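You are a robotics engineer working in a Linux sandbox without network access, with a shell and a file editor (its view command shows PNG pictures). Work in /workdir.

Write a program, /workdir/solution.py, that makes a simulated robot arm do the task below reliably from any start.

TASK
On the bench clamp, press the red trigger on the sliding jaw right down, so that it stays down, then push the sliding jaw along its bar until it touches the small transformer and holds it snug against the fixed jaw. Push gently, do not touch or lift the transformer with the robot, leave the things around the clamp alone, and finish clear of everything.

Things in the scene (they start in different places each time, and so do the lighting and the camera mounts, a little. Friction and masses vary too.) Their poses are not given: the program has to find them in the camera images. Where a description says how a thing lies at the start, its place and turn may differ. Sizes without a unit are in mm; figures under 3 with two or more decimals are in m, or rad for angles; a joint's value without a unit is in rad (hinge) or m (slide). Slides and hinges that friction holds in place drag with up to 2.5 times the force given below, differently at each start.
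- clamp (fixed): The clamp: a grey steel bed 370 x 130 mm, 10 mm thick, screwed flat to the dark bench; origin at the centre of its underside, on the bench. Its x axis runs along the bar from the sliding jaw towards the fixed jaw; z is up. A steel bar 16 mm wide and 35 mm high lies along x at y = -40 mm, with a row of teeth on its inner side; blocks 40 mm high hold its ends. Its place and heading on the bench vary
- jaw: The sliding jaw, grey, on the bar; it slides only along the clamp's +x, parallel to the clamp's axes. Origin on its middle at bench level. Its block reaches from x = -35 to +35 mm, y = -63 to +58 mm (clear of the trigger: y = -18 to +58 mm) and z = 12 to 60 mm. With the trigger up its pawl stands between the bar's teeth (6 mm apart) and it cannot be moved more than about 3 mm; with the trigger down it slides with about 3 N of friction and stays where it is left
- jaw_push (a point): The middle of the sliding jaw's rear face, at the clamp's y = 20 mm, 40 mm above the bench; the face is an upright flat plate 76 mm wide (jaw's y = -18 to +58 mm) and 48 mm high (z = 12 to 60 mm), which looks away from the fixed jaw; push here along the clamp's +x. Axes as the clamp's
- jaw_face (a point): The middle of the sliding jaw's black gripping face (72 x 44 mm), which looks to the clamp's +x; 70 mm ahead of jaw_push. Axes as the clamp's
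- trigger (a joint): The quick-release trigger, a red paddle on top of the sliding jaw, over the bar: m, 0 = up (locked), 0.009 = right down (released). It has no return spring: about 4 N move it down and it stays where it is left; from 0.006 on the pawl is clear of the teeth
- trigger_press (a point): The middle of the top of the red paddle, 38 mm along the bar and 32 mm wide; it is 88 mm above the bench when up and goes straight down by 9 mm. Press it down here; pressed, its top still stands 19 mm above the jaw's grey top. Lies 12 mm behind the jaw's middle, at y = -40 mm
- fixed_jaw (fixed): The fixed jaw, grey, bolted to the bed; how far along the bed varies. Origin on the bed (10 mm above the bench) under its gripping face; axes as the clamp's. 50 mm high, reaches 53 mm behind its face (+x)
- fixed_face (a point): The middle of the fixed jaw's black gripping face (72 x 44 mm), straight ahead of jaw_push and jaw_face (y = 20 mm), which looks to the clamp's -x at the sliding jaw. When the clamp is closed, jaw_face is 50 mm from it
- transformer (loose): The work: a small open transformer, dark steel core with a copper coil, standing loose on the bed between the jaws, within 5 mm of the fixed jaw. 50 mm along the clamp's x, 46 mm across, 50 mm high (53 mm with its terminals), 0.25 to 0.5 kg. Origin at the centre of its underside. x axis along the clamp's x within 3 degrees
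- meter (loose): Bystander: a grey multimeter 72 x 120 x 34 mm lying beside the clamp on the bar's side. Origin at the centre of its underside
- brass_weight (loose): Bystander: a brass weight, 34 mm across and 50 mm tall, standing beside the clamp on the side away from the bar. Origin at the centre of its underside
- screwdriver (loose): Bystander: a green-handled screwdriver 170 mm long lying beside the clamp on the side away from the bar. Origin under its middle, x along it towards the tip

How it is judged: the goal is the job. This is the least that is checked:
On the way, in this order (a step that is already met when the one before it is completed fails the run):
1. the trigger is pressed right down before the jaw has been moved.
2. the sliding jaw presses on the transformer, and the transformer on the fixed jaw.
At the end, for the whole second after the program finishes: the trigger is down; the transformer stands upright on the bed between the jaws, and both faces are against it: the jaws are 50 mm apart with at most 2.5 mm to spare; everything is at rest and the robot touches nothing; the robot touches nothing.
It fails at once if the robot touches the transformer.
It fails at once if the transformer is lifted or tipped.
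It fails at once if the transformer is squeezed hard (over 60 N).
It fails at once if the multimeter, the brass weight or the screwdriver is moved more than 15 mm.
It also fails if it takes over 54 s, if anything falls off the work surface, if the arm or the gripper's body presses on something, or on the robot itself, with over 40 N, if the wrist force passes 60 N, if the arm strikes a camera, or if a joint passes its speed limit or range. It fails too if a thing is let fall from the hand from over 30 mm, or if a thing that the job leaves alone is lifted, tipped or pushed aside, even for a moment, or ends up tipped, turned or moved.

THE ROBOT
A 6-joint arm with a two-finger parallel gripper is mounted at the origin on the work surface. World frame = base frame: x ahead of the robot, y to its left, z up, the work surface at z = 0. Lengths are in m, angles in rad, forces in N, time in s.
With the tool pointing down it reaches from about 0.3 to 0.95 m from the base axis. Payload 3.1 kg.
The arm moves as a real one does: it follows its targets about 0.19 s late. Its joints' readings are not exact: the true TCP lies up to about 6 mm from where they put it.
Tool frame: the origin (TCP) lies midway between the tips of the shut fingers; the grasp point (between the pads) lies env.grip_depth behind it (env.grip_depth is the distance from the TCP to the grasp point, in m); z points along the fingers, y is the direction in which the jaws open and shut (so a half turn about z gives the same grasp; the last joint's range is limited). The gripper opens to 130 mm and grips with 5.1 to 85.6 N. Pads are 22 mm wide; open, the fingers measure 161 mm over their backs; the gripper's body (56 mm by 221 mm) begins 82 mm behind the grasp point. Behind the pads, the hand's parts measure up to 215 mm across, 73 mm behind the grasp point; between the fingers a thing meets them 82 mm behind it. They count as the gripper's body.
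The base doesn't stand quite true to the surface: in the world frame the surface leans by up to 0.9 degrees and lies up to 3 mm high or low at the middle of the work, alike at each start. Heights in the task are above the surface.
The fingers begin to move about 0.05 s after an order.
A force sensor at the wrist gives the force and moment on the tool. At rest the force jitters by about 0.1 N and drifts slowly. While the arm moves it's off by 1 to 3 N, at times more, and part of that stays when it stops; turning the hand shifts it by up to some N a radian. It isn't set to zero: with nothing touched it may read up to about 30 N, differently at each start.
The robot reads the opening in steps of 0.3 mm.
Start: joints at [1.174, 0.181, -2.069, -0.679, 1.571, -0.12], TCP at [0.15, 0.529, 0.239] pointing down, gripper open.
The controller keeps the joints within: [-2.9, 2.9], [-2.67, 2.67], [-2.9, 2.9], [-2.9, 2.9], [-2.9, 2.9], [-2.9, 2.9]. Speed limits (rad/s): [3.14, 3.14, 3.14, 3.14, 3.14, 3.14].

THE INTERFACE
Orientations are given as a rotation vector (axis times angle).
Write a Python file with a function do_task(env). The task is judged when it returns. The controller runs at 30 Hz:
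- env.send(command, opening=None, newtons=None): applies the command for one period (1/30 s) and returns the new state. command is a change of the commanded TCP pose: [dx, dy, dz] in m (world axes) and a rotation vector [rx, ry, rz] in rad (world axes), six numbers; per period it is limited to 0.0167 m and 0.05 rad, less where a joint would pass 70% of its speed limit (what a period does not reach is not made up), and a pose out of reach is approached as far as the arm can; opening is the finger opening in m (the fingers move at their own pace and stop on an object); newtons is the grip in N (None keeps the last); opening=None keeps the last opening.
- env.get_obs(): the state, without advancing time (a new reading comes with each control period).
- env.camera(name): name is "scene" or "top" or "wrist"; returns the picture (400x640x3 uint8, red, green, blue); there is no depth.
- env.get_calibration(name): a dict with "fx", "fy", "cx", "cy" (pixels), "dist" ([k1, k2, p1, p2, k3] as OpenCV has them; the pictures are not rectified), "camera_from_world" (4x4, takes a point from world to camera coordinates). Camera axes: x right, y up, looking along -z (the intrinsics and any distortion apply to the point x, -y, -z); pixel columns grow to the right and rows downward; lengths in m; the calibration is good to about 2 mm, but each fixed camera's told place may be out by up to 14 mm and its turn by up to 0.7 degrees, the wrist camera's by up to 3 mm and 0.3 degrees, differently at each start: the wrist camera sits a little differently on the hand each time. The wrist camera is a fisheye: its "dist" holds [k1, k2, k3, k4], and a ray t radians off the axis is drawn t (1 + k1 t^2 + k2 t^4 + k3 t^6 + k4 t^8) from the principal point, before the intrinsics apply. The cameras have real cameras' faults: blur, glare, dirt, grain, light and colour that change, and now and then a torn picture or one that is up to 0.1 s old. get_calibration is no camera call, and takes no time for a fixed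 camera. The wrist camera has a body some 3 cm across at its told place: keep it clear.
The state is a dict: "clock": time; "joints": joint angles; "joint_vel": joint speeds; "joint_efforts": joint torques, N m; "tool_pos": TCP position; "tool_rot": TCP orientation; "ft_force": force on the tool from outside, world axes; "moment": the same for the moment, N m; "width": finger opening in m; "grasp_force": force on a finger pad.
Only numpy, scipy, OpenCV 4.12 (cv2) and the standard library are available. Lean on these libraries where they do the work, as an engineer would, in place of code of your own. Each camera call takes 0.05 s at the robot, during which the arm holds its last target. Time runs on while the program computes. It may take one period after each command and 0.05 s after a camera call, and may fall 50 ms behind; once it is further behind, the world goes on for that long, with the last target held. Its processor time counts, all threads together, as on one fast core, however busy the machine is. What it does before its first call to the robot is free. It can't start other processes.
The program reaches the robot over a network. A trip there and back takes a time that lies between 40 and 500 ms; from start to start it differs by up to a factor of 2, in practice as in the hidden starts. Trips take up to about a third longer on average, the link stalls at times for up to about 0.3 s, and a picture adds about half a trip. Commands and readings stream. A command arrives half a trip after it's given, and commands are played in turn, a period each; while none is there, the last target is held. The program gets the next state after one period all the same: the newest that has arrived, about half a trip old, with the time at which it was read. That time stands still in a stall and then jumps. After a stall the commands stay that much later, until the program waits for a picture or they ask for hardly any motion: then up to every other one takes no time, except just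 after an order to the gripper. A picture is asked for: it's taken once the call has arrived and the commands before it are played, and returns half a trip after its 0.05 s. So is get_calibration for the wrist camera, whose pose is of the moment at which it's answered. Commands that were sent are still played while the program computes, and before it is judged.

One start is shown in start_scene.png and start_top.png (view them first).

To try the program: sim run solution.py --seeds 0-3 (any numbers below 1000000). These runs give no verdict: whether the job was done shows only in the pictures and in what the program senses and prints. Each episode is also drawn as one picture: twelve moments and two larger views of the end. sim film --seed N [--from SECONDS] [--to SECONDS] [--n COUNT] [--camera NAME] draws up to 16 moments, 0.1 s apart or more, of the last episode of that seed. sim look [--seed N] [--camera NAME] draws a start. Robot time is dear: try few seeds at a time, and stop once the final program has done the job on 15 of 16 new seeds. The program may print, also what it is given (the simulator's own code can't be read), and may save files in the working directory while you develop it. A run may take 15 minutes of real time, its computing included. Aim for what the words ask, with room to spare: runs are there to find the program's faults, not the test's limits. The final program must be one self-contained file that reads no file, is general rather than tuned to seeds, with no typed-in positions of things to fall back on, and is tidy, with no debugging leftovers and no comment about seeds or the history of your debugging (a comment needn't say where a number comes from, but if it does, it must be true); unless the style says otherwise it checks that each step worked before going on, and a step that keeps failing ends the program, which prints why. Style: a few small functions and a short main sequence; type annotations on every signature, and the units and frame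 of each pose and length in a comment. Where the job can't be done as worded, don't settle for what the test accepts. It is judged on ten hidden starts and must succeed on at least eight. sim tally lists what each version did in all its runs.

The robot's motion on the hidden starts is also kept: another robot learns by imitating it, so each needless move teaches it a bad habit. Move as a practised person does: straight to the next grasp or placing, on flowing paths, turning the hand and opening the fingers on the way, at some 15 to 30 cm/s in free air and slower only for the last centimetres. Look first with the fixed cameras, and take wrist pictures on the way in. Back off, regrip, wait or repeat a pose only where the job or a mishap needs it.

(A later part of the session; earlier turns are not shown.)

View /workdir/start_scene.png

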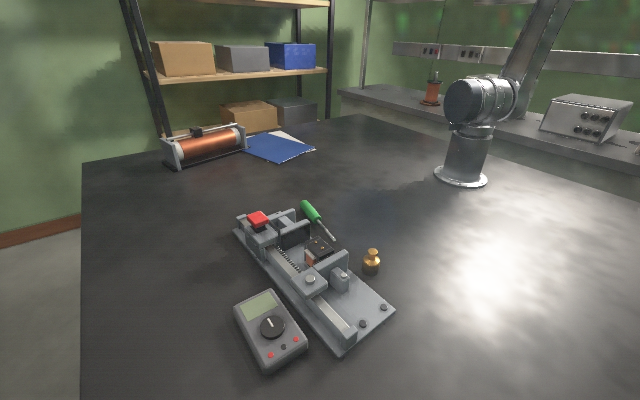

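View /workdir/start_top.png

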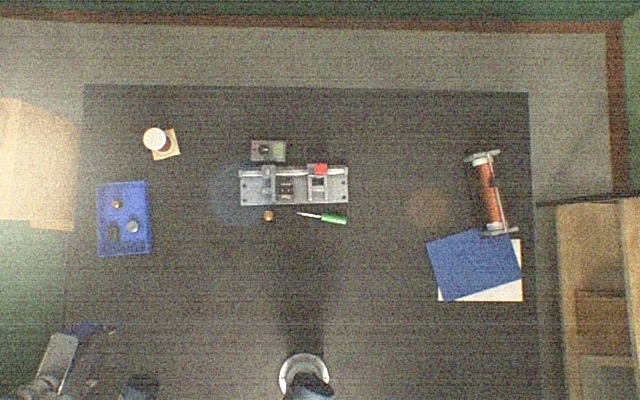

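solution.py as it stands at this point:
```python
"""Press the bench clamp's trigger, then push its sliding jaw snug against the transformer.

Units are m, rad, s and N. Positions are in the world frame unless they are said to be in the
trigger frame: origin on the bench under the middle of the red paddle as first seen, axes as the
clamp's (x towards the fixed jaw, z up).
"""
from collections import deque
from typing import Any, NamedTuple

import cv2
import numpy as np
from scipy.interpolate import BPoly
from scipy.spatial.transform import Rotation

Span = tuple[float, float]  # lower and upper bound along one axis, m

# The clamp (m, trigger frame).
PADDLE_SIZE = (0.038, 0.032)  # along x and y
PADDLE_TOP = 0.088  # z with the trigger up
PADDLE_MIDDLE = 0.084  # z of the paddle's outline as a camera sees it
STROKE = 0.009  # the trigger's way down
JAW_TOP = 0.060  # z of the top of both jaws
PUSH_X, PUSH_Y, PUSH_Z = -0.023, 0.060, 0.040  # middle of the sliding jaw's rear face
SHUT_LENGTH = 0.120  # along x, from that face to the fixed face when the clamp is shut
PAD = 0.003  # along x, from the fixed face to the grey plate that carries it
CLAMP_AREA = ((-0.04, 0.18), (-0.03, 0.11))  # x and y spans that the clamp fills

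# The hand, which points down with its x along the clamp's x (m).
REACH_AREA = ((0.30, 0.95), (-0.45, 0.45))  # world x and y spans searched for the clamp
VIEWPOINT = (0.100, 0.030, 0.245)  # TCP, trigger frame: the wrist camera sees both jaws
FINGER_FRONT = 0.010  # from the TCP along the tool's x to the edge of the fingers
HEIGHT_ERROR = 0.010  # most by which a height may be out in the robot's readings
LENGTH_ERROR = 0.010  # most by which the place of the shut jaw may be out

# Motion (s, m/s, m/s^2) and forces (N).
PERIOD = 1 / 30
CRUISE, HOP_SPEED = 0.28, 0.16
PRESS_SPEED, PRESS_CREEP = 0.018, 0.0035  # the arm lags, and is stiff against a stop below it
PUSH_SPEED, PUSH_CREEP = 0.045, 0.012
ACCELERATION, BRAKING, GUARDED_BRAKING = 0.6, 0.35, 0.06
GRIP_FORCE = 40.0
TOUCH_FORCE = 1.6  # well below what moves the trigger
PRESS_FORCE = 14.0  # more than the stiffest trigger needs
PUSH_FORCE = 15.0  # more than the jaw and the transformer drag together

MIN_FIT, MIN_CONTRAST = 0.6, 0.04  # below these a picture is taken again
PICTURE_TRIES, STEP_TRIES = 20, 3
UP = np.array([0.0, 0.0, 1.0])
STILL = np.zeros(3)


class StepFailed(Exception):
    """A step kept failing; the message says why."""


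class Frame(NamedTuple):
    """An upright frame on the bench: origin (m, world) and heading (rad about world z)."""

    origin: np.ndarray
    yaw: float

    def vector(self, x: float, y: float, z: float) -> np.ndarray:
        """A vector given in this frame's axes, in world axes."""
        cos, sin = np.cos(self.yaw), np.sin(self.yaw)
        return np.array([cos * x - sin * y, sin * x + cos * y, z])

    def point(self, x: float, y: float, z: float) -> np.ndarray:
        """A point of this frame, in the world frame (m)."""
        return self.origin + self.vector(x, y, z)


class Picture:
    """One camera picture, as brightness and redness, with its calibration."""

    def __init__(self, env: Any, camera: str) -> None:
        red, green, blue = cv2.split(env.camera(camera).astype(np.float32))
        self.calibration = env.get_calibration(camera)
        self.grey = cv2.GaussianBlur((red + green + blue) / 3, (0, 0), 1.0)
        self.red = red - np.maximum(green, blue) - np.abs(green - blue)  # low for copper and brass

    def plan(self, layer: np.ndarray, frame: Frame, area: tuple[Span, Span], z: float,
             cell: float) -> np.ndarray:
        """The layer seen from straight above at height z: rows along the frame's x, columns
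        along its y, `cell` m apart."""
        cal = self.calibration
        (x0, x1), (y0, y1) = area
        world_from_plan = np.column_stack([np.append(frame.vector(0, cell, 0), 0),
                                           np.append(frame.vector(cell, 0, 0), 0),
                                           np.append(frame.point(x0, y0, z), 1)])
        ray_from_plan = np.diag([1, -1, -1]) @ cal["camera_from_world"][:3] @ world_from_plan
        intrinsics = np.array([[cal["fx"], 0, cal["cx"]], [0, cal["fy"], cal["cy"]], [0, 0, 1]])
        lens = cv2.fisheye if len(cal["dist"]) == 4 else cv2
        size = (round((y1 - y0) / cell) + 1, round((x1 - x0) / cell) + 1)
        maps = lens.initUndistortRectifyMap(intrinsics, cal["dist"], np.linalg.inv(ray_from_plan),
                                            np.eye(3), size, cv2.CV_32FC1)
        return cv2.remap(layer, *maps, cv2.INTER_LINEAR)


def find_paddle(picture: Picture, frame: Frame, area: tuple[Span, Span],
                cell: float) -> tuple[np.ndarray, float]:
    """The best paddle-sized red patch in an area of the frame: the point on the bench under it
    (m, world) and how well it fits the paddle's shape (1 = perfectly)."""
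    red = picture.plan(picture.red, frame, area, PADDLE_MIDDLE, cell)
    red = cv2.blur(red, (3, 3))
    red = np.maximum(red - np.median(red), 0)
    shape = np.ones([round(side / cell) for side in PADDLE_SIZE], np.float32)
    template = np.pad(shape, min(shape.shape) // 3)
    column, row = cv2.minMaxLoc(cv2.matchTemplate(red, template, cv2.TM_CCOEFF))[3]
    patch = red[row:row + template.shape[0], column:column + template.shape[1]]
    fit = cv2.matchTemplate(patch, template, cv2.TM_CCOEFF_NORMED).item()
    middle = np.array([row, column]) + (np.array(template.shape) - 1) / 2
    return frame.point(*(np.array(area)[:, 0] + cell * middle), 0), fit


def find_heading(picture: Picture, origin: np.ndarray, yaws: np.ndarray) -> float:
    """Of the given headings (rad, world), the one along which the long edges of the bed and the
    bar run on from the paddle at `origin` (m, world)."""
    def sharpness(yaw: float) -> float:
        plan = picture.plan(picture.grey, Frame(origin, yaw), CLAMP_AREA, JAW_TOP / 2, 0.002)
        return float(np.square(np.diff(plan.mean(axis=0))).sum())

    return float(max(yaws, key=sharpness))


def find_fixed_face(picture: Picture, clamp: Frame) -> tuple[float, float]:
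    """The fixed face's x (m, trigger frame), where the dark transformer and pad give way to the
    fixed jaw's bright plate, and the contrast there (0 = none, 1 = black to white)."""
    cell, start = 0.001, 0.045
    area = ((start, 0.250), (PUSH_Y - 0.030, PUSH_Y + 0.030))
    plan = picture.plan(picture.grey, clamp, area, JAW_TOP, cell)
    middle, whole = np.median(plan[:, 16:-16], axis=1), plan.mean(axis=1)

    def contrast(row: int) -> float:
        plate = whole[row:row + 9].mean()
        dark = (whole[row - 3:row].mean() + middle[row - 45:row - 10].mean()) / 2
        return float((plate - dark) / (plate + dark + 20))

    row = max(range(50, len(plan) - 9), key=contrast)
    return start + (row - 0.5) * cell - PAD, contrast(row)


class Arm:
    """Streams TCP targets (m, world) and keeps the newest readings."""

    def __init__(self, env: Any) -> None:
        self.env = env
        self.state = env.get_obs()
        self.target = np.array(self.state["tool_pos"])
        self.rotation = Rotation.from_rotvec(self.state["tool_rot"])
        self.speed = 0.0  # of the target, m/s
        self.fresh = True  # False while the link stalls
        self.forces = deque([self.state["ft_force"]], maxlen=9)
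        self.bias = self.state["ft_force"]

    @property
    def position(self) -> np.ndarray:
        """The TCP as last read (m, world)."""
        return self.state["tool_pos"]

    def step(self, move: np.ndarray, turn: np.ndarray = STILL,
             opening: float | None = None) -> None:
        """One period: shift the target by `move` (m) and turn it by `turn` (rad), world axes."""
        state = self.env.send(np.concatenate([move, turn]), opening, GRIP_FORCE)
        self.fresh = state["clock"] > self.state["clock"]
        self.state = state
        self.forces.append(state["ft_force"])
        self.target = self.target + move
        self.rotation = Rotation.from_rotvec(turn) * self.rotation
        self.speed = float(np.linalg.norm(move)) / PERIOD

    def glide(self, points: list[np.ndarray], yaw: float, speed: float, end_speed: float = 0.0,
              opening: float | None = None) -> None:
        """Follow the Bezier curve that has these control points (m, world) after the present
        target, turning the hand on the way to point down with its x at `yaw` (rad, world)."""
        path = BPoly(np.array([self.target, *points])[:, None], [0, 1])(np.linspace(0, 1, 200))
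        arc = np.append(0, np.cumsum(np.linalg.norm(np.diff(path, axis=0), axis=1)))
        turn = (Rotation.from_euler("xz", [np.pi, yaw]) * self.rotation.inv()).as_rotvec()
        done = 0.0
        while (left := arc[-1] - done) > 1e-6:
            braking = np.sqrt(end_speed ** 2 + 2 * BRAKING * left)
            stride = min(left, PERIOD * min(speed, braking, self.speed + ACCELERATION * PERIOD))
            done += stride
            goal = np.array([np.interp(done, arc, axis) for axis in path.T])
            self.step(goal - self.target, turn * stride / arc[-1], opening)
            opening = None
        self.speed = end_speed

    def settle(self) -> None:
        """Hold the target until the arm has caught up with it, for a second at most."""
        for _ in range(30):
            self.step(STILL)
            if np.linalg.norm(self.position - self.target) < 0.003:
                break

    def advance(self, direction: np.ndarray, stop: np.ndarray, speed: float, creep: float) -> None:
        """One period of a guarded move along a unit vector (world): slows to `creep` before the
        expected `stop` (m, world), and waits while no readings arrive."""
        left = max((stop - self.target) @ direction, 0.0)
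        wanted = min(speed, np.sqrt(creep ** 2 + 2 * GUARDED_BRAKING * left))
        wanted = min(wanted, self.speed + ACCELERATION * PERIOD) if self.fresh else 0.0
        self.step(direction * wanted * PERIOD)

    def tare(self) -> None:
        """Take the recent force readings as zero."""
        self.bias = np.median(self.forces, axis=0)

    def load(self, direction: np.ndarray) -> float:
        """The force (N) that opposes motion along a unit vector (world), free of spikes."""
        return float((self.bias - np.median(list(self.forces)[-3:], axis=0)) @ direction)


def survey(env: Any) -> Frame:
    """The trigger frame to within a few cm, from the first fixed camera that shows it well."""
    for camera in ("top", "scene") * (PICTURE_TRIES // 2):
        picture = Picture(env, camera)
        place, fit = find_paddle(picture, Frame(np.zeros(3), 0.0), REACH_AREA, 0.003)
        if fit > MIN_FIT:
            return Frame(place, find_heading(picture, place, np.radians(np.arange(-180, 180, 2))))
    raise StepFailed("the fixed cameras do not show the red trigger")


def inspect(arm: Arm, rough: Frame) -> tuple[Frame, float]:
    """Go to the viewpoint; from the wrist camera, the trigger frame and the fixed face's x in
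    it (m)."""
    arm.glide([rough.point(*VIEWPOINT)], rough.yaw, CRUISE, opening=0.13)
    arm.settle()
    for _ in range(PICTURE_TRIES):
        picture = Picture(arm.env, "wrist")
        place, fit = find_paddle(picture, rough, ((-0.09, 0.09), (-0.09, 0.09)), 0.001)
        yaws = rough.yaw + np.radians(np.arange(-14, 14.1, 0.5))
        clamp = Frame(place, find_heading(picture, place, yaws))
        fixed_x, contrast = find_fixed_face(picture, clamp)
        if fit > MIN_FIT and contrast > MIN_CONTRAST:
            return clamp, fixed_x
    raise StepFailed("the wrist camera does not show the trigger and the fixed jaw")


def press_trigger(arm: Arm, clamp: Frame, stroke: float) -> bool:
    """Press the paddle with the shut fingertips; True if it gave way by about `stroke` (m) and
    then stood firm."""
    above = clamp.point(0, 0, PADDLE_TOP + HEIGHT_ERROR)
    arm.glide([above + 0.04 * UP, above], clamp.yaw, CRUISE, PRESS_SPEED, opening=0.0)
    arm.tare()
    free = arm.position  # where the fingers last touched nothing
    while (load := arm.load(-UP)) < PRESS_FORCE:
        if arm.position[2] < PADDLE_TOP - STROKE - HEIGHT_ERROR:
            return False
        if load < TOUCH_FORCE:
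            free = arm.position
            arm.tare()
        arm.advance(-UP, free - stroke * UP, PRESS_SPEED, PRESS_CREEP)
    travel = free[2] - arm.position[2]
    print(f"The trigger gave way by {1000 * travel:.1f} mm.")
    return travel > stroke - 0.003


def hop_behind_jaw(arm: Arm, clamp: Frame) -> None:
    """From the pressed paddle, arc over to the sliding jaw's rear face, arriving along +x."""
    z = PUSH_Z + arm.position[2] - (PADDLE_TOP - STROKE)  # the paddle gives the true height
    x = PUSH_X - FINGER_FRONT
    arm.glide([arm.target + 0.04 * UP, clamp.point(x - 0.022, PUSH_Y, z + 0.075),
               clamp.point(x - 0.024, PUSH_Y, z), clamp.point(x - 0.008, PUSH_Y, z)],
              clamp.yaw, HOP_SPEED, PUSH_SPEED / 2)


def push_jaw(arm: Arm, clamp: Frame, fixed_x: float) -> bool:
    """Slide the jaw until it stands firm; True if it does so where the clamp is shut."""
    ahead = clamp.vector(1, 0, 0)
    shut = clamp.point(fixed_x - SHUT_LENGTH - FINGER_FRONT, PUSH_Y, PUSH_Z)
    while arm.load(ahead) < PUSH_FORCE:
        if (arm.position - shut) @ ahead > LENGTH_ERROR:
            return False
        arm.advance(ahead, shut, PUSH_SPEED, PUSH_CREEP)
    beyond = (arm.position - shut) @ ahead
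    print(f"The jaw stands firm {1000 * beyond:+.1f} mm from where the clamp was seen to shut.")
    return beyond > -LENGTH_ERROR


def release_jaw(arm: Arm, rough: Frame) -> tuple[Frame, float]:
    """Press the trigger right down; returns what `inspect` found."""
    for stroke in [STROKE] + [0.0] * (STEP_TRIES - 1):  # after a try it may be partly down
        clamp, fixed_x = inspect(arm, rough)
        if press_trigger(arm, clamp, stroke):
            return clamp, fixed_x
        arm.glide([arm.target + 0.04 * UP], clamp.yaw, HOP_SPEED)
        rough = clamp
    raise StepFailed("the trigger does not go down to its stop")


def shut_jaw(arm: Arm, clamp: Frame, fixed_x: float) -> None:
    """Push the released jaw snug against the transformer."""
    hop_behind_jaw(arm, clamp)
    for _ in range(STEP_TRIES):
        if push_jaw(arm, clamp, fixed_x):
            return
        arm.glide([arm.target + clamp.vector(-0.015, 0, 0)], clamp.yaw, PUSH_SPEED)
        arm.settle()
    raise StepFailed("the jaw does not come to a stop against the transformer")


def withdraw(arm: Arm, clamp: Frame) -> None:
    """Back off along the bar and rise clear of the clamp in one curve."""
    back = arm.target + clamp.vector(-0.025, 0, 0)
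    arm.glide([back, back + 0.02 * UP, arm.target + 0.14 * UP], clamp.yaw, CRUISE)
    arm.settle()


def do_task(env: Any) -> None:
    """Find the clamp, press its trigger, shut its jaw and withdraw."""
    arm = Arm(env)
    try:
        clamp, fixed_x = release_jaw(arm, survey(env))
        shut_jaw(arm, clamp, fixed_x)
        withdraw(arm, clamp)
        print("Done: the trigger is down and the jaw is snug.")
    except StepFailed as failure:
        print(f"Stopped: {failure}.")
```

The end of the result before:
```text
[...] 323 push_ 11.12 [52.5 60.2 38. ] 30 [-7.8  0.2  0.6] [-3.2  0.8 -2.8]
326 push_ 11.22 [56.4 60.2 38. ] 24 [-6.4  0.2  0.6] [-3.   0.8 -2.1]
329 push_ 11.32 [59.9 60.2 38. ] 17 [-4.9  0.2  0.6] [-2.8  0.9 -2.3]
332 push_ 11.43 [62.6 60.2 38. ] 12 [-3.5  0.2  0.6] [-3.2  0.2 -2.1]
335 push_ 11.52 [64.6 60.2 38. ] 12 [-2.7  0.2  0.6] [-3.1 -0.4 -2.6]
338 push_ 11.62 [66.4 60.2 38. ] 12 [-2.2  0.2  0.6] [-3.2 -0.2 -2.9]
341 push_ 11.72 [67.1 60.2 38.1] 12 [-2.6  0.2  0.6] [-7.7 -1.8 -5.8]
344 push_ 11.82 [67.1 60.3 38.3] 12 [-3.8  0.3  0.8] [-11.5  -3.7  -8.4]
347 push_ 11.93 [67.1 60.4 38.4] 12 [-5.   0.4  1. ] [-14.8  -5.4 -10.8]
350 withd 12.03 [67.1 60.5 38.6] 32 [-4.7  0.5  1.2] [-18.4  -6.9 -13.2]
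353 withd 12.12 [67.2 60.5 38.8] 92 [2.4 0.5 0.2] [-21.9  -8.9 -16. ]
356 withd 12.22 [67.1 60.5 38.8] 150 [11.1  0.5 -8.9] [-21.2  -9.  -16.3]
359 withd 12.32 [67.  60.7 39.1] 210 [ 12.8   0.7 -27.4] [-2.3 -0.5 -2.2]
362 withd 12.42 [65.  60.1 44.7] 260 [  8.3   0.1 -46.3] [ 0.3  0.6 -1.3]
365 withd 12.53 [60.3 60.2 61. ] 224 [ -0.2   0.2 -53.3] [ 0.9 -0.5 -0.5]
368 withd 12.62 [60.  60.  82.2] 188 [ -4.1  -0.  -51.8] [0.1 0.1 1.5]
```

```bash
cd /workdir; sed -i 's/PUSH_SPEED, PUSH_CREEP = 0.045, 0.012/PUSH_SPEED, PUSH_CREEP = 0.045, 0.008/; s/^PUSH_FORCE = 15.0/PUSH_FORCE = 14.0/' solution.py
(cat solution.py; cat <<'E'
_p,_q,_n=press_trigger,push_jaw,[0,0]
def press_trigger(arm,c,s):
    _n[0]+=1
    r=_p(arm,Frame(c.point(-0.05,0.05,0),c.yaw) if _n[0]==1 else c,s); print("press",r,arm.state["clock"]); return r
def push_jaw(arm,c,x):
    _n[1]+=1
    r=_q(arm,c,x-0.03 if _n[1]==1 else x); print("push",r,arm.state["clock"]); return r
E
) > dev/faults.py; sim run dev/faults.py --seeds 22; cat solution.py; awk 'length>100' solution.py
```

```text
seed 22: ran (26.2 s)
  peaks (forces smoothed over 0.04 s; joint_speed as a share of its limit): {'wrist_N': 26.54, 'joint_speed': 0.3}
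  printed:
    press False 7.05
    The trigger gave way by 9.2 mm.
    press True 17.375
    push False 21.3083
    The jaw stands firm +0.6 mm from where the clamp was seen to shut.
    push True 23.5083
    Done: the trigger is down and the jaw is snug.
seed 22 drawn, picture: /workdir/pics/film_14_22.png
1 run
"""Press the bench clamp's trigger, then push its sliding jaw snug against the transformer.

Units are m, rad, s and N. Positions are in the world frame unless they are said to be in the
trigger frame: origin on the bench under the middle of the red paddle as first seen, axes as the
clamp's (x towards the fixed jaw, z up).
"""
from collections import deque
from typing import Any, NamedTuple

import cv2
import numpy as np
from scipy.interpolate import BPoly
from scipy.spatial.transform import Rotation

Span = tuple[float, float]  # lower and upper bound along one axis, m

# The clamp (m, trigger frame).
PADDLE_SIZE = (0.038, 0.032)  # along x and y
PADDLE_TOP = 0.088  # z with the trigger up
PADDLE_MIDDLE = 0.084  # z of the paddle's outline as a camera sees it
STROKE = 0.009  # the trigger's way down
JAW_TOP = 0.060  # z of the top of both jaws
PUSH_X, PUSH_Y, PUSH_Z = -0.023, 0.060, 0.040  # middle of the sliding jaw's rear face
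SHUT_LENGTH = 0.120  # along x, from that face to the fixed face when the clamp is shut
PAD = 0.003  # along x, from the fixed face to the grey plate that carries it
CLAMP_AREA = ((-0.04, 0.18), (-0.03, 0.11))  # x and y spans that the clamp fills

# The hand, which points down with its x along the clamp's x (m).
REACH_AREA = ((0.30, 0.95), (-0.45, 0.45))  # world x and y spans searched for the clamp
VIEWPOINT = (0.100, 0.030, 0.245)  # TCP, trigger frame: the wrist camera sees both jaws
FINGER_FRONT = 0.010  # from the TCP along the tool's x to the edge of the fingers
HEIGHT_ERROR = 0.010  # most by which a height may be out in the robot's readings
LENGTH_ERROR = 0.010  # most by which the place of the shut jaw may be out

# Motion (s, m/s, m/s^2) and forces (N).
PERIOD = 1 / 30
CRUISE, HOP_SPEED = 0.28, 0.16
PRESS_SPEED, PRESS_CREEP = 0.018, 0.0035  # the arm lags, and is stiff against a stop below it
PUSH_SPEED, PUSH_CREEP = 0.045, 0.008
ACCELERATION, BRAKING, GUARDED_BRAKING = 0.6, 0.35, 0.06
GRIP_FORCE = 40.0
TOUCH_FORCE = 1.6  # well below what moves the trigger
PRESS_FORCE = 14.0  # more than the stiffest trigger needs
PUSH_FORCE = 14.0  # more than the jaw and the transformer drag together

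MIN_FIT, MIN_CONTRAST = 0.6, 0.04  # below these a picture is taken again
PICTURE_TRIES, STEP_TRIES = 20, 3
UP = np.array([0.0, 0.0, 1.0])
STILL = np.zeros(3)


class StepFailed(Exception):
    """A step kept failing; the message says why."""


class Frame(NamedTuple):
    """An upright frame on the bench: origin (m, world) and heading (rad about world z)."""

    origin: np.ndarray
    yaw: float

    def vector(self, x: float, y: float, z: float) -> np.ndarray:
        """A vector given in this frame's axes, in world axes."""
        cos, sin = np.cos(self.yaw), np.sin(self.yaw)
        return np.array([cos * x - sin * y, sin * x + cos * y, z])

    def point(self, x: float, y: float, z: float) -> np.ndarray:
        """A point of this frame, in the world frame (m)."""
        return self.origin + self.vector(x, y, z)


class Picture:
    """One camera picture, as brightness and redness, with its calibration."""

    def __init__(self, env: Any, camera: str) -> None:
        red, green, blue = cv2.split(env.camera(camera).astype(np.float32))
        self.calibration = env.get_calibration(camera)
        self.grey = cv2.GaussianBlur((red + green + blue) / 3, (0, 0), 1.0)
        self.red = red - np.maximum(green, blue) - np.abs(green - blue)  # low for copper and brass

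    def plan(self, layer: np.ndarray, frame: Frame, area: tuple[Span, Span], z: float,
             cell: float) -> np.ndarray:
        """The layer seen from straight above at height z: rows along the frame's x, columns
        along its y, `cell` m apart."""
        cal = self.calibration
        (x0, x1), (y0, y1) = area
        world_from_plan = np.column_stack([np.append(frame.vector(0, cell, 0), 0),
                                           np.append(frame.vector(cell, 0, 0), 0),
                                           np.append(frame.point(x0, y0, z), 1)])
        ray_from_plan = np.diag([1, -1, -1]) @ cal["camera_from_world"][:3] @ world_from_plan
        intrinsics = np.array([[cal["fx"], 0, cal["cx"]], [0, cal["fy"], cal["cy"]], [0, 0, 1]])
        lens = cv2.fisheye if len(cal["dist"]) == 4 else cv2
        size = (round((y1 - y0) / cell) + 1, round((x1 - x0) / cell) + 1)
        maps = lens.initUndistortRectifyMap(intrinsics, cal["dist"], np.linalg.inv(ray_from_plan),
                                            np.eye(3), size, cv2.CV_32FC1)
        return cv2.remap(layer, *maps, cv2.INTER_LINEAR)


def find_paddle(picture: Picture, frame: Frame, area: tuple[Span, Span],
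                cell: float) -> tuple[np.ndarray, float]:
    """The best paddle-sized red patch in an area of the frame: the point on the bench under it
    (m, world) and how well it fits the paddle's shape (1 = perfectly)."""
    red = picture.plan(picture.red, frame, area, PADDLE_MIDDLE, cell)
    red = cv2.blur(red, (3, 3))
    red = np.maximum(red - np.median(red), 0)
    shape = np.ones([round(side / cell) for side in PADDLE_SIZE], np.float32)
    template = np.pad(shape, min(shape.shape) // 3)
    column, row = cv2.minMaxLoc(cv2.matchTemplate(red, template, cv2.TM_CCOEFF))[3]
    patch = red[row:row + template.shape[0], column:column + template.shape[1]]
    fit = cv2.matchTemplate(patch, template, cv2.TM_CCOEFF_NORMED).item()
    middle = np.array([row, column]) + (np.array(template.shape) - 1) / 2
    return frame.point(*(np.array(area)[:, 0] + cell * middle), 0), fit


def find_heading(picture: Picture, origin: np.ndarray, yaws: np.ndarray) -> float:
    """Of the given headings (rad, world), the one along which the long edges of the bed and the
    bar run on from the paddle at `origin` (m, world)."""
    def sharpness(yaw: float) -> float:
        plan = picture.plan(picture.grey, Frame(origin, yaw), CLAMP_AREA, JAW_TOP / 2, 0.002)
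        return float(np.square(np.diff(plan.mean(axis=0))).sum())

    return float(max(yaws, key=sharpness))


def find_fixed_face(picture: Picture, clamp: Frame) -> tuple[float, float]:
    """The fixed face's x (m, trigger frame), where the dark transformer and pad give way to the
    fixed jaw's bright plate, and the contrast there (0 = none, 1 = black to white)."""
    cell, start = 0.001, 0.045
    area = ((start, 0.250), (PUSH_Y - 0.030, PUSH_Y + 0.030))
    plan = picture.plan(picture.grey, clamp, area, JAW_TOP, cell)
    middle, whole = np.median(plan[:, 16:-16], axis=1), plan.mean(axis=1)

    def contrast(row: int) -> float:
        plate = whole[row:row + 9].mean()
        dark = (whole[row - 3:row].mean() + middle[row - 45:row - 10].mean()) / 2
        return float((plate - dark) / (plate + dark + 20))

    row = max(range(50, len(plan) - 9), key=contrast)
    return start + (row - 0.5) * cell - PAD, contrast(row)


class Arm:
    """Streams TCP targets (m, world) and keeps the newest readings."""

    def __init__(self, env: Any) -> None:
        self.env = env
        self.state = env.get_obs()
        self.target = np.array(self.state["tool_pos"])
        self.rotation = Rotation.from_rotvec(self.state["tool_rot"])
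        self.speed = 0.0  # of the target, m/s
        self.fresh = True  # False while the link stalls
        self.forces = deque([self.state["ft_force"]], maxlen=9)
        self.bias = self.state["ft_force"]

    @property
    def position(self) -> np.ndarray:
        """The TCP as last read (m, world)."""
        return self.state["tool_pos"]

    def step(self, move: np.ndarray, turn: np.ndarray = STILL,
             opening: float | None = None) -> None:
        """One period: shift the target by `move` (m) and turn it by `turn` (rad), world axes."""
        state = self.env.send(np.concatenate([move, turn]), opening, GRIP_FORCE)
        self.fresh = state["clock"] > self.state["clock"]
        self.state = state
        self.forces.append(state["ft_force"])
        self.target = self.target + move
        self.rotation = Rotation.from_rotvec(turn) * self.rotation
        self.speed = float(np.linalg.norm(move)) / PERIOD

    def glide(self, points: list[np.ndarray], yaw: float, speed: float, end_speed: float = 0.0,
              opening: float | None = None) -> None:
        """Follow the Bezier curve that has these control points (m, world) after the present
        target, turning the hand on the way to point down with its x at `yaw` (rad, world)."""
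        path = BPoly(np.array([self.target, *points])[:, None], [0, 1])(np.linspace(0, 1, 200))
        arc = np.append(0, np.cumsum(np.linalg.norm(np.diff(path, axis=0), axis=1)))
        turn = (Rotation.from_euler("xz", [np.pi, yaw]) * self.rotation.inv()).as_rotvec()
        done = 0.0
        while (left := arc[-1] - done) > 1e-6:
            braking = np.sqrt(end_speed ** 2 + 2 * BRAKING * left)
            stride = min(left, PERIOD * min(speed, braking, self.speed + ACCELERATION * PERIOD))
            done += stride
            goal = np.array([np.interp(done, arc, axis) for axis in path.T])
            self.step(goal - self.target, turn * stride / arc[-1], opening)
            opening = None
        self.speed = end_speed

    def settle(self) -> None:
        """Hold the target until the arm has caught up with it, for a second at most."""
        for _ in range(30):
            self.step(STILL)
            if np.linalg.norm(self.position - self.target) < 0.003:
                break

    def advance(self, direction: np.ndarray, stop: np.ndarray, speed: float, creep: float) -> None:
        """One period of a guarded move along a unit vector (world): slows to `creep` before the
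        expected `stop` (m, world), and waits while no readings arrive."""
        left = max((stop - self.target) @ direction, 0.0)
        wanted = min(speed, np.sqrt(creep ** 2 + 2 * GUARDED_BRAKING * left))
        wanted = min(wanted, self.speed + ACCELERATION * PERIOD) if self.fresh else 0.0
        self.step(direction * wanted * PERIOD)

    def tare(self) -> None:
        """Take the recent force readings as zero."""
        self.bias = np.median(self.forces, axis=0)

    def load(self, direction: np.ndarray) -> float:
        """The force (N) that opposes motion along a unit vector (world), free of spikes."""
        return float((self.bias - np.median(list(self.forces)[-3:], axis=0)) @ direction)


def survey(env: Any) -> Frame:
    """The trigger frame to within a few cm, from the first fixed camera that shows it well."""
    for camera in ("top", "scene") * (PICTURE_TRIES // 2):
        picture = Picture(env, camera)
        place, fit = find_paddle(picture, Frame(np.zeros(3), 0.0), REACH_AREA, 0.003)
        if fit > MIN_FIT:
            return Frame(place, find_heading(picture, place, np.radians(np.arange(-180, 180, 2))))
    raise StepFailed("the fixed cameras do not show the red trigger")


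def inspect(arm: Arm, rough: Frame) -> tuple[Frame, float]:
    """Go to the viewpoint; from the wrist camera, the trigger frame and the fixed face's x in
    it (m)."""
    arm.glide([rough.point(*VIEWPOINT)], rough.yaw, CRUISE, opening=0.13)
    arm.settle()
    for _ in range(PICTURE_TRIES):
        picture = Picture(arm.env, "wrist")
        place, fit = find_paddle(picture, rough, ((-0.09, 0.09), (-0.09, 0.09)), 0.001)
        yaws = rough.yaw + np.radians(np.arange(-14, 14.1, 0.5))
        clamp = Frame(place, find_heading(picture, place, yaws))
        fixed_x, contrast = find_fixed_face(picture, clamp)
        if fit > MIN_FIT and contrast > MIN_CONTRAST:
            return clamp, fixed_x
    raise StepFailed("the wrist camera does not show the trigger and the fixed jaw")


def press_trigger(arm: Arm, clamp: Frame, stroke: float) -> bool:
    """Press the paddle with the shut fingertips; True if it gave way by about `stroke` (m) and
    then stood firm."""
    above = clamp.point(0, 0, PADDLE_TOP + HEIGHT_ERROR)
    arm.glide([above + 0.04 * UP, above], clamp.yaw, CRUISE, PRESS_SPEED, opening=0.0)
    arm.tare()
    free = arm.position  # where the fingers last touched nothing
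    while (load := arm.load(-UP)) < PRESS_FORCE:
        if arm.position[2] < PADDLE_TOP - STROKE - HEIGHT_ERROR:
            return False
        if load < TOUCH_FORCE:
            free = arm.position
            arm.tare()
        arm.advance(-UP, free - stroke * UP, PRESS_SPEED, PRESS_CREEP)
    travel = free[2] - arm.position[2]
    print(f"The trigger gave way by {1000 * travel:.1f} mm.")
    return travel > stroke - 0.003


def hop_behind_jaw(arm: Arm, clamp: Frame) -> None:
    """From the pressed paddle, arc over to the sliding jaw's rear face, arriving along +x."""
    z = PUSH_Z + arm.position[2] - (PADDLE_TOP - STROKE)  # the paddle gives the true height
    x = PUSH_X - FINGER_FRONT
    arm.glide([arm.target + 0.04 * UP, clamp.point(x - 0.022, PUSH_Y, z + 0.075),
               clamp.point(x - 0.024, PUSH_Y, z), clamp.point(x - 0.008, PUSH_Y, z)],
              clamp.yaw, HOP_SPEED, PUSH_SPEED / 2)


def push_jaw(arm: Arm, clamp: Frame, fixed_x: float) -> bool:
    """Slide the jaw until it stands firm; True if it does so where the clamp is shut."""
    ahead = clamp.vector(1, 0, 0)
    shut = clamp.point(fixed_x - SHUT_LENGTH - FINGER_FRONT, PUSH_Y, PUSH_Z)
    while arm.load(ahead) < PUSH_FORCE:
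        if (arm.position - shut) @ ahead > LENGTH_ERROR:
            return False
        arm.advance(ahead, shut, PUSH_SPEED, PUSH_CREEP)
    beyond = (arm.position - shut) @ ahead
    print(f"The jaw stands firm {1000 * beyond:+.1f} mm from where the clamp was seen to shut.")
    return beyond > -LENGTH_ERROR


def release_jaw(arm: Arm, rough: Frame) -> tuple[Frame, float]:
    """Press the trigger right down; returns what `inspect` found."""
    for stroke in [STROKE] + [0.0] * (STEP_TRIES - 1):  # after a try it may be partly down
        clamp, fixed_x = inspect(arm, rough)
        if press_trigger(arm, clamp, stroke):
            return clamp, fixed_x
        arm.glide([arm.target + 0.04 * UP], clamp.yaw, HOP_SPEED)
        rough = clamp
    raise StepFailed("the trigger does not go down to its stop")


def shut_jaw(arm: Arm, clamp: Frame, fixed_x: float) -> None:
    """Push the released jaw snug against the transformer."""
    hop_behind_jaw(arm, clamp)
    for _ in range(STEP_TRIES):
        if push_jaw(arm, clamp, fixed_x):
            return
        arm.glide([arm.target + clamp.vector(-0.015, 0, 0)], clamp.yaw, PUSH_SPEED)
        arm.settle()
    raise StepFailed("the jaw does not come to a stop against the transformer")


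def withdraw(arm: Arm, clamp: Frame) -> None:
    """Back off along the bar and rise clear of the clamp in one curve."""
    back = arm.target + clamp.vector(-0.025, 0, 0)
    arm.glide([back, back + 0.02 * UP, arm.target + 0.14 * UP], clamp.yaw, CRUISE)
    arm.settle()


def do_task(env: Any) -> None:
    """Find the clamp, press its trigger, shut its jaw and withdraw."""
    arm = Arm(env)
    try:
        clamp, fixed_x = release_jaw(arm, survey(env))
        shut_jaw(arm, clamp, fixed_x)
        withdraw(arm, clamp)
        print("Done: the trigger is down and the jaw is snug.")
    except StepFailed as failure:
        print(f"Stopped: {failure}.")
```

```bash
cd /workdir; sed -i 's/^PUSH_FORCE = 14.0/PUSH_FORCE = 15.0/; s/True if it gave way by about `stroke` (m) and$/True if it gave way by nearly `stroke` (m) or/; s/^    then stood firm."""/    more, and then stood firm."""/' solution.py; sed -n '/^def press_trigger/,+3p' solution.py; sim run solution.py --seeds 1000-1005
```

```text
def press_trigger(arm: Arm, clamp: Frame, stroke: float) -> bool:
    """Press the paddle with the shut fingertips; True if it gave way by nearly `stroke` (m) or
    more, and then stood firm."""
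    above = clamp.point(0, 0, PADDLE_TOP + HEIGHT_ERROR)
seed 1000: ran (12.94 s)
  peaks (forces smoothed over 0.04 s; joint_speed as a share of its limit): {'wrist_N': 22.15, 'joint_speed': 0.25}
  printed:
    The trigger gave way by 8.9 mm.
    The jaw stands firm -1.5 mm from where the clamp was seen to shut.
    Done: the trigger is down and the jaw is snug.
seed 1001: ran (14.44 s)
  peaks (forces smoothed over 0.04 s; joint_speed as a share of its limit): {'wrist_N': 28.02, 'joint_speed': 0.28}
  printed:
    The trigger gave way by 9.1 mm.
    The jaw stands firm +1.9 mm from where the clamp was seen to shut.
    Done: the trigger is down and the jaw is snug.
seed 1002: ran (13.25 s)
  peaks (forces smoothed over 0.04 s; joint_speed as a share of its limit): {'wrist_N': 23.13, 'joint_speed': 0.3}
  printed:
    The trigger gave way by 9.0 mm.
    The jaw stands firm +0.7 mm from where the clamp was seen to shut.
    Done: the trigger is down and the jaw is snug.
seed 1003: ran (13.47 s)
  peaks (forces smoothed over 0.04 s; joint_speed as a share of its limit): {'wrist_N': 25.34, 'joint_speed': 0.26}
  printed:
    The trigger gave way by 9.0 mm.
    The jaw stands firm +0.7 mm from where the clamp was seen to shut.
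    Done: the trigger is down and the jaw is snug.
seed 1004: ran (14.07 s)
  peaks (forces smoothed over 0.04 s; joint_speed as a share of its limit): {'wrist_N': 21.97, 'joint_speed': 0.23}
  printed:
    The trigger gave way by 9.0 mm.
    The jaw stands firm +2.5 mm from where the clamp was seen to shut.
    Done: the trigger is down and the jaw is snug.
seed 1005: ran (12.97 s)
  peaks (forces smoothed over 0.04 s; joint_speed as a share of its limit): {'wrist_N': 23.39, 'joint_speed': 0.25}
  printed:
    The trigger gave way by 9.1 mm.
    The jaw stands firm -3.3 mm from where the clamp was seen to shut.
    Done: the trigger is down and the jaw is snug.
seed 1000 drawn, picture: /workdir/pics/film_20_1000.png
seed 1001 drawn, picture: /workdir/pics/film_20_1001.png
seed 1002 drawn, picture: /workdir/pics/film_20_1002.png
seed 1003 drawn, picture: /workdir/pics/film_20_1003.png
seed 1004 drawn, picture: /workdir/pics/film_20_1004.png
seed 1005 drawn, picture: /workdir/pics/film_20_1005.png
6 run
```

```bash
cd /workdir; cat > dev/ends.py <<'E'
import sys,cv2,numpy as np
t=[cv2.imread(f)[675:1060,60:540] for f in sys.argv[1:]]
t+=[t[0]*0]*(-len(t)%3)
cv2.imwrite('data/m.png',np.vstack([np.hstack(t[i:i+3]) for i in range(0,len(t),3)]))
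E
python3 dev/ends.py pics/film_20_*; sim film --seed 1005 --from 5 --to 12 --n 16
```

View /workdir/data/m.png

View /workdir/pics/film_20_1005.png

```text
picture: /workdir/pics/part_0_1005.png
```

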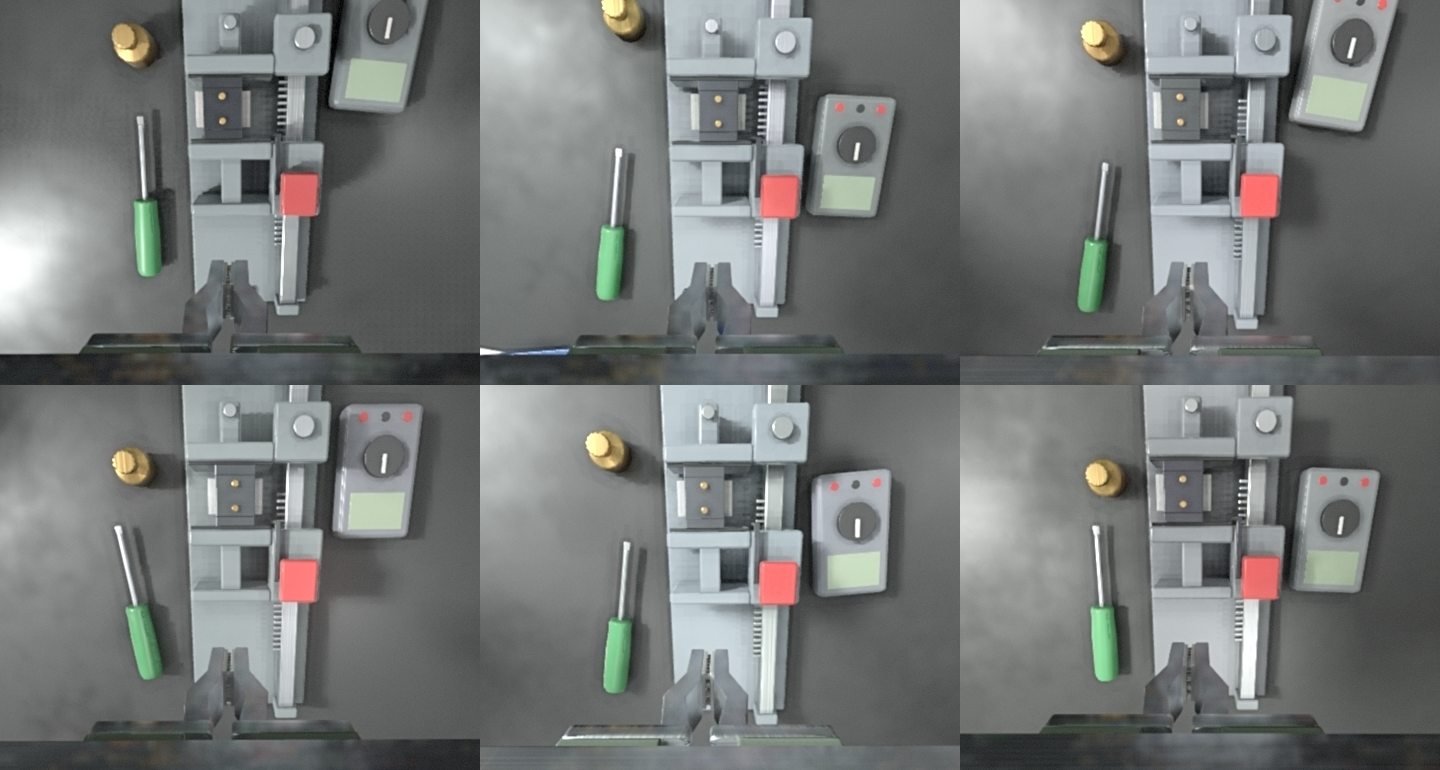

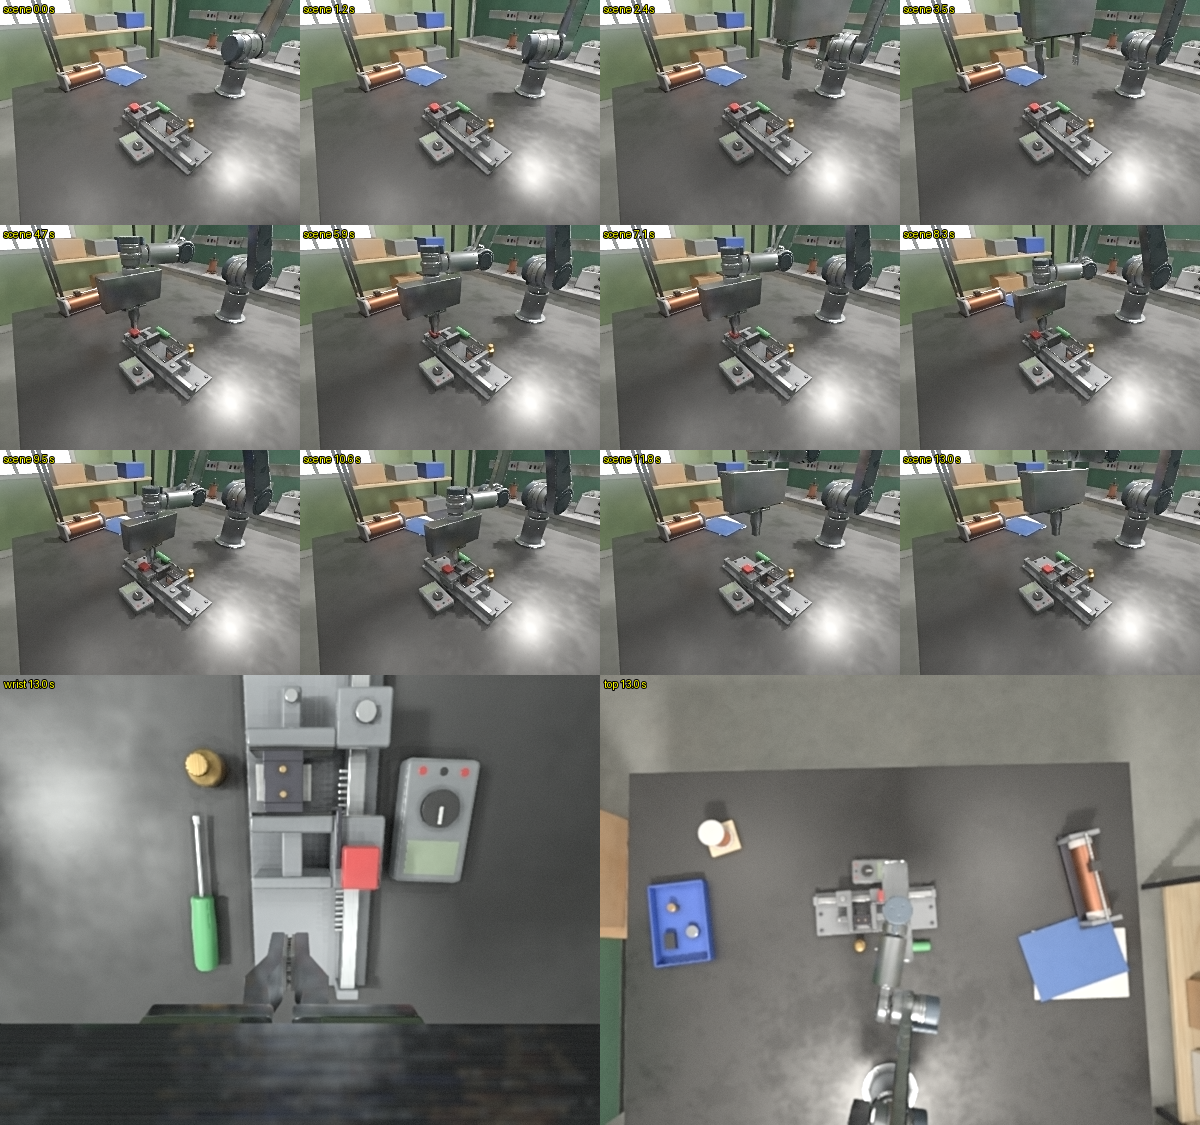

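```bash
cd /workdir; sim run solution.py --seeds 1006-1010 | grep -v printed; sim run solution.py --seeds 1011-1015 | grep -v printed; python3 dev/ends.py $(ls pics/film_*_10{06,07,08,09,10,11,12,13,14,15}.png | sort -t_ -k3); sim tally solution.py
```

View /workdir/data/m.png

```text
seed 1006: ran (12.34 s)
  peaks (forces smoothed over 0.04 s; joint_speed as a share of its limit): {'wrist_N': 23.58, 'joint_speed': 0.33}
    The trigger gave way by 9.0 mm.
    The jaw stands firm -3.2 mm from where the clamp was seen to shut.
    Done: the trigger is down and the jaw is snug.
seed 1007: ran (13.12 s)
  peaks (forces smoothed over 0.04 s; joint_speed as a share of its limit): {'wrist_N': 22.45, 'joint_speed': 0.21}
    The trigger gave way by 9.1 mm.
    The jaw stands firm -2.7 mm from where the clamp was seen to shut.
    Done: the trigger is down and the jaw is snug.
seed 1008: ran (12.37 s)
  peaks (forces smoothed over 0.04 s; joint_speed as a share of its limit): {'wrist_N': 22.98, 'joint_speed': 0.21}
    The trigger gave way by 9.0 mm.
    The jaw stands firm -2.2 mm from where the clamp was seen to shut.
    Done: the trigger is down and the jaw is snug.
seed 1009: ran (13.32 s)
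  peaks (forces smoothed over 0.04 s; joint_speed as a share of its limit): {'wrist_N': 22.08, 'joint_speed': 0.25}
    The trigger gave way by 9.0 mm.
    The jaw stands firm +2.4 mm from where the clamp was seen to shut.
    Done: the trigger is down and the jaw is snug.
seed 1010: ran (13.2 s)
  peaks (forces smoothed over 0.04 s; joint_speed as a share of its limit): {'wrist_N': 24.06, 'joint_speed': 0.25}
    The trigger gave way by 9.1 mm.
    The jaw stands firm -1.0 mm from where the clamp was seen to shut.
    Done: the trigger is down and the jaw is snug.
seed 1006 drawn, picture: /workdir/pics/film_25_1006.png
seed 1007 drawn, picture: /workdir/pics/film_25_1007.png
seed 1008 drawn, picture: /workdir/pics/film_25_1008.png
seed 1009 drawn, picture: /workdir/pics/film_25_1009.png
seed 1010 drawn, picture: /workdir/pics/film_25_1010.png
5 run
seed 1011: ran (13.58 s)
  peaks (forces smoothed over 0.04 s; joint_speed as a share of its limit): {'wrist_N': 22.98, 'joint_speed': 0.33}
    The trigger gave way by 9.0 mm.
    The jaw stands firm +0.2 mm from where the clamp was seen to shut.
    Done: the trigger is down and the jaw is snug.
seed 1012: ran (13.09 s)
  peaks (forces smoothed over 0.04 s; joint_speed as a share of its limit): {'wrist_N': 22.05, 'joint_speed': 0.27}
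    The trigger gave way by 9.1 mm.
    The jaw stands firm +1.7 mm from where the clamp was seen to shut.
    Done: the trigger is down and the jaw is snug.
seed 1013: ran (14.36 s)
  peaks (forces smoothed over 0.04 s; joint_speed as a share of its limit): {'wrist_N': 23.7, 'joint_speed': 0.22}
    The trigger gave way by 9.1 mm.
    The jaw stands firm -0.4 mm from where the clamp was seen to shut.
    Done: the trigger is down and the jaw is snug.
seed 1014: ran (12.97 s)
  peaks (forces smoothed over 0.04 s; joint_speed as a share of its limit): {'wrist_N': 26.28, 'joint_speed': 0.29}
    The trigger gave way by 8.9 mm.
    The jaw stands firm +1.3 mm from where the clamp was seen to shut.
    Done: the trigger is down and the jaw is snug.
seed 1015: ran (13.27 s)
  peaks (forces smoothed over 0.04 s; joint_speed as a share of its limit): {'wrist_N': 25.86, 'joint_speed': 0.28}
    The trigger gave way by 9.1 mm.
    The jaw stands firm -1.0 mm from where the clamp was seen to shut.
    Done: the trigger is down and the jaw is snug.
seed 1011 drawn, picture: /workdir/pics/film_30_1011.png
seed 1012 drawn, picture: /workdir/pics/film_30_1012.png
seed 1013 drawn, picture: /workdir/pics/film_30_1013.png
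seed 1014 drawn, picture: /workdir/pics/film_30_1014.png
seed 1015 drawn, picture: /workdir/pics/film_30_1015.png
5 run
version 1, dev/grab.py: 2 runs, on seeds 0-1; peak wrist force 0 N, highest fall 0 mm, largest shift of a thing to be left alone 0 mm
version 2, dev/explore.py: 1 runs, on seeds 1; peak wrist force 53 N, highest fall 0 mm, largest shift of a thing to be left alone 0 mm
version 3, dev/logged.py: 4 runs, on seeds 0,2-3,11; peak wrist force 23 N, highest fall 0 mm, largest shift of a thing to be left alone 0 mm
version 4, dev/burst.py: 2 runs, on seeds 0,9; peak wrist force 2 N, highest fall 0 mm, largest shift of a thing to be left alone 0 mm
version 5, dev/logged.py: 4 runs, on seeds 1,22,25,44; peak wrist force 38 N, highest fall 0 mm, largest shift of a thing to be left alone 0 mm
version 6, dev/faults.py: 1 runs, on seeds 22; peak wrist force 26 N, highest fall 0 mm, largest shift of a thing to be left alone 0 mm
version 7, solution.py as it stands: 16 runs, on seeds 1000-1015; peak wrist force 28 N, highest fall 0 mm, largest shift of a thing to be left alone 0 mm
```

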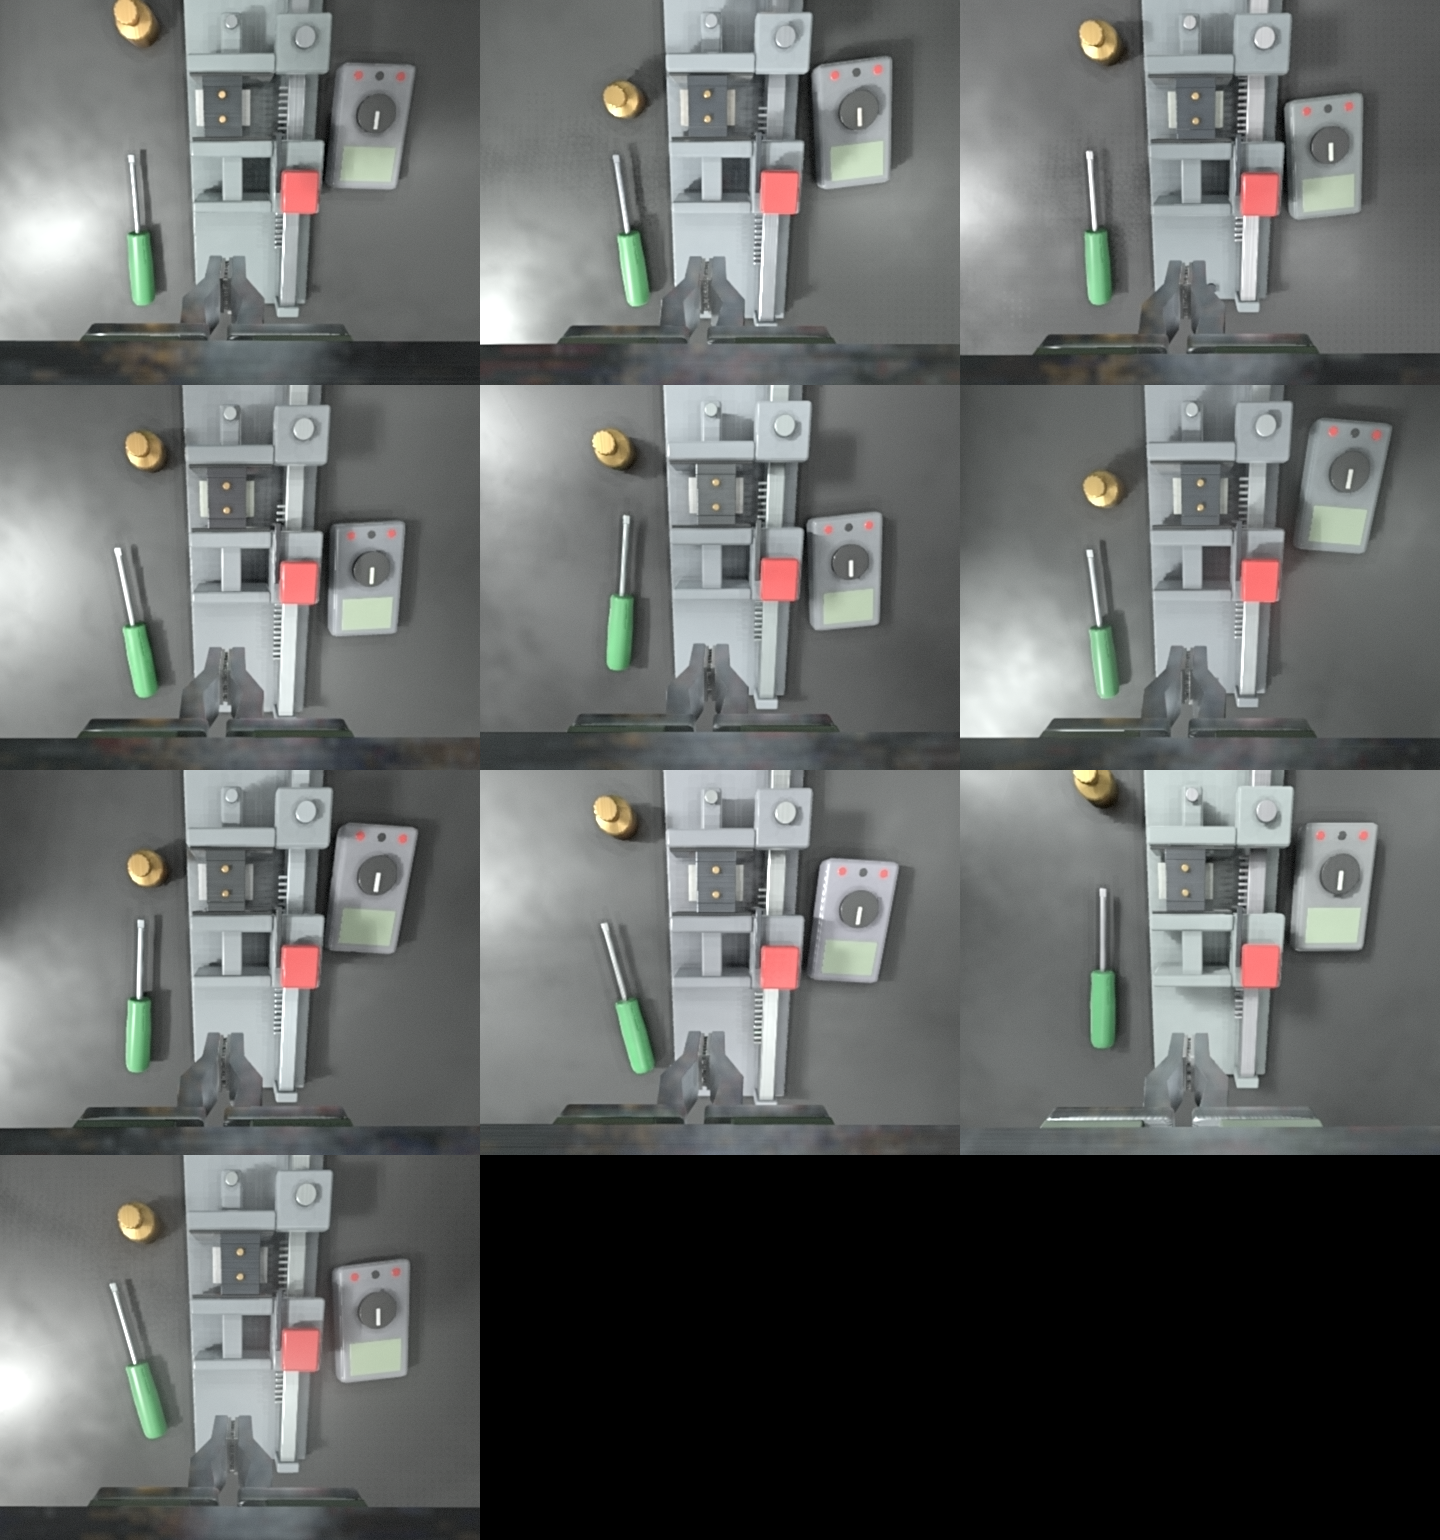

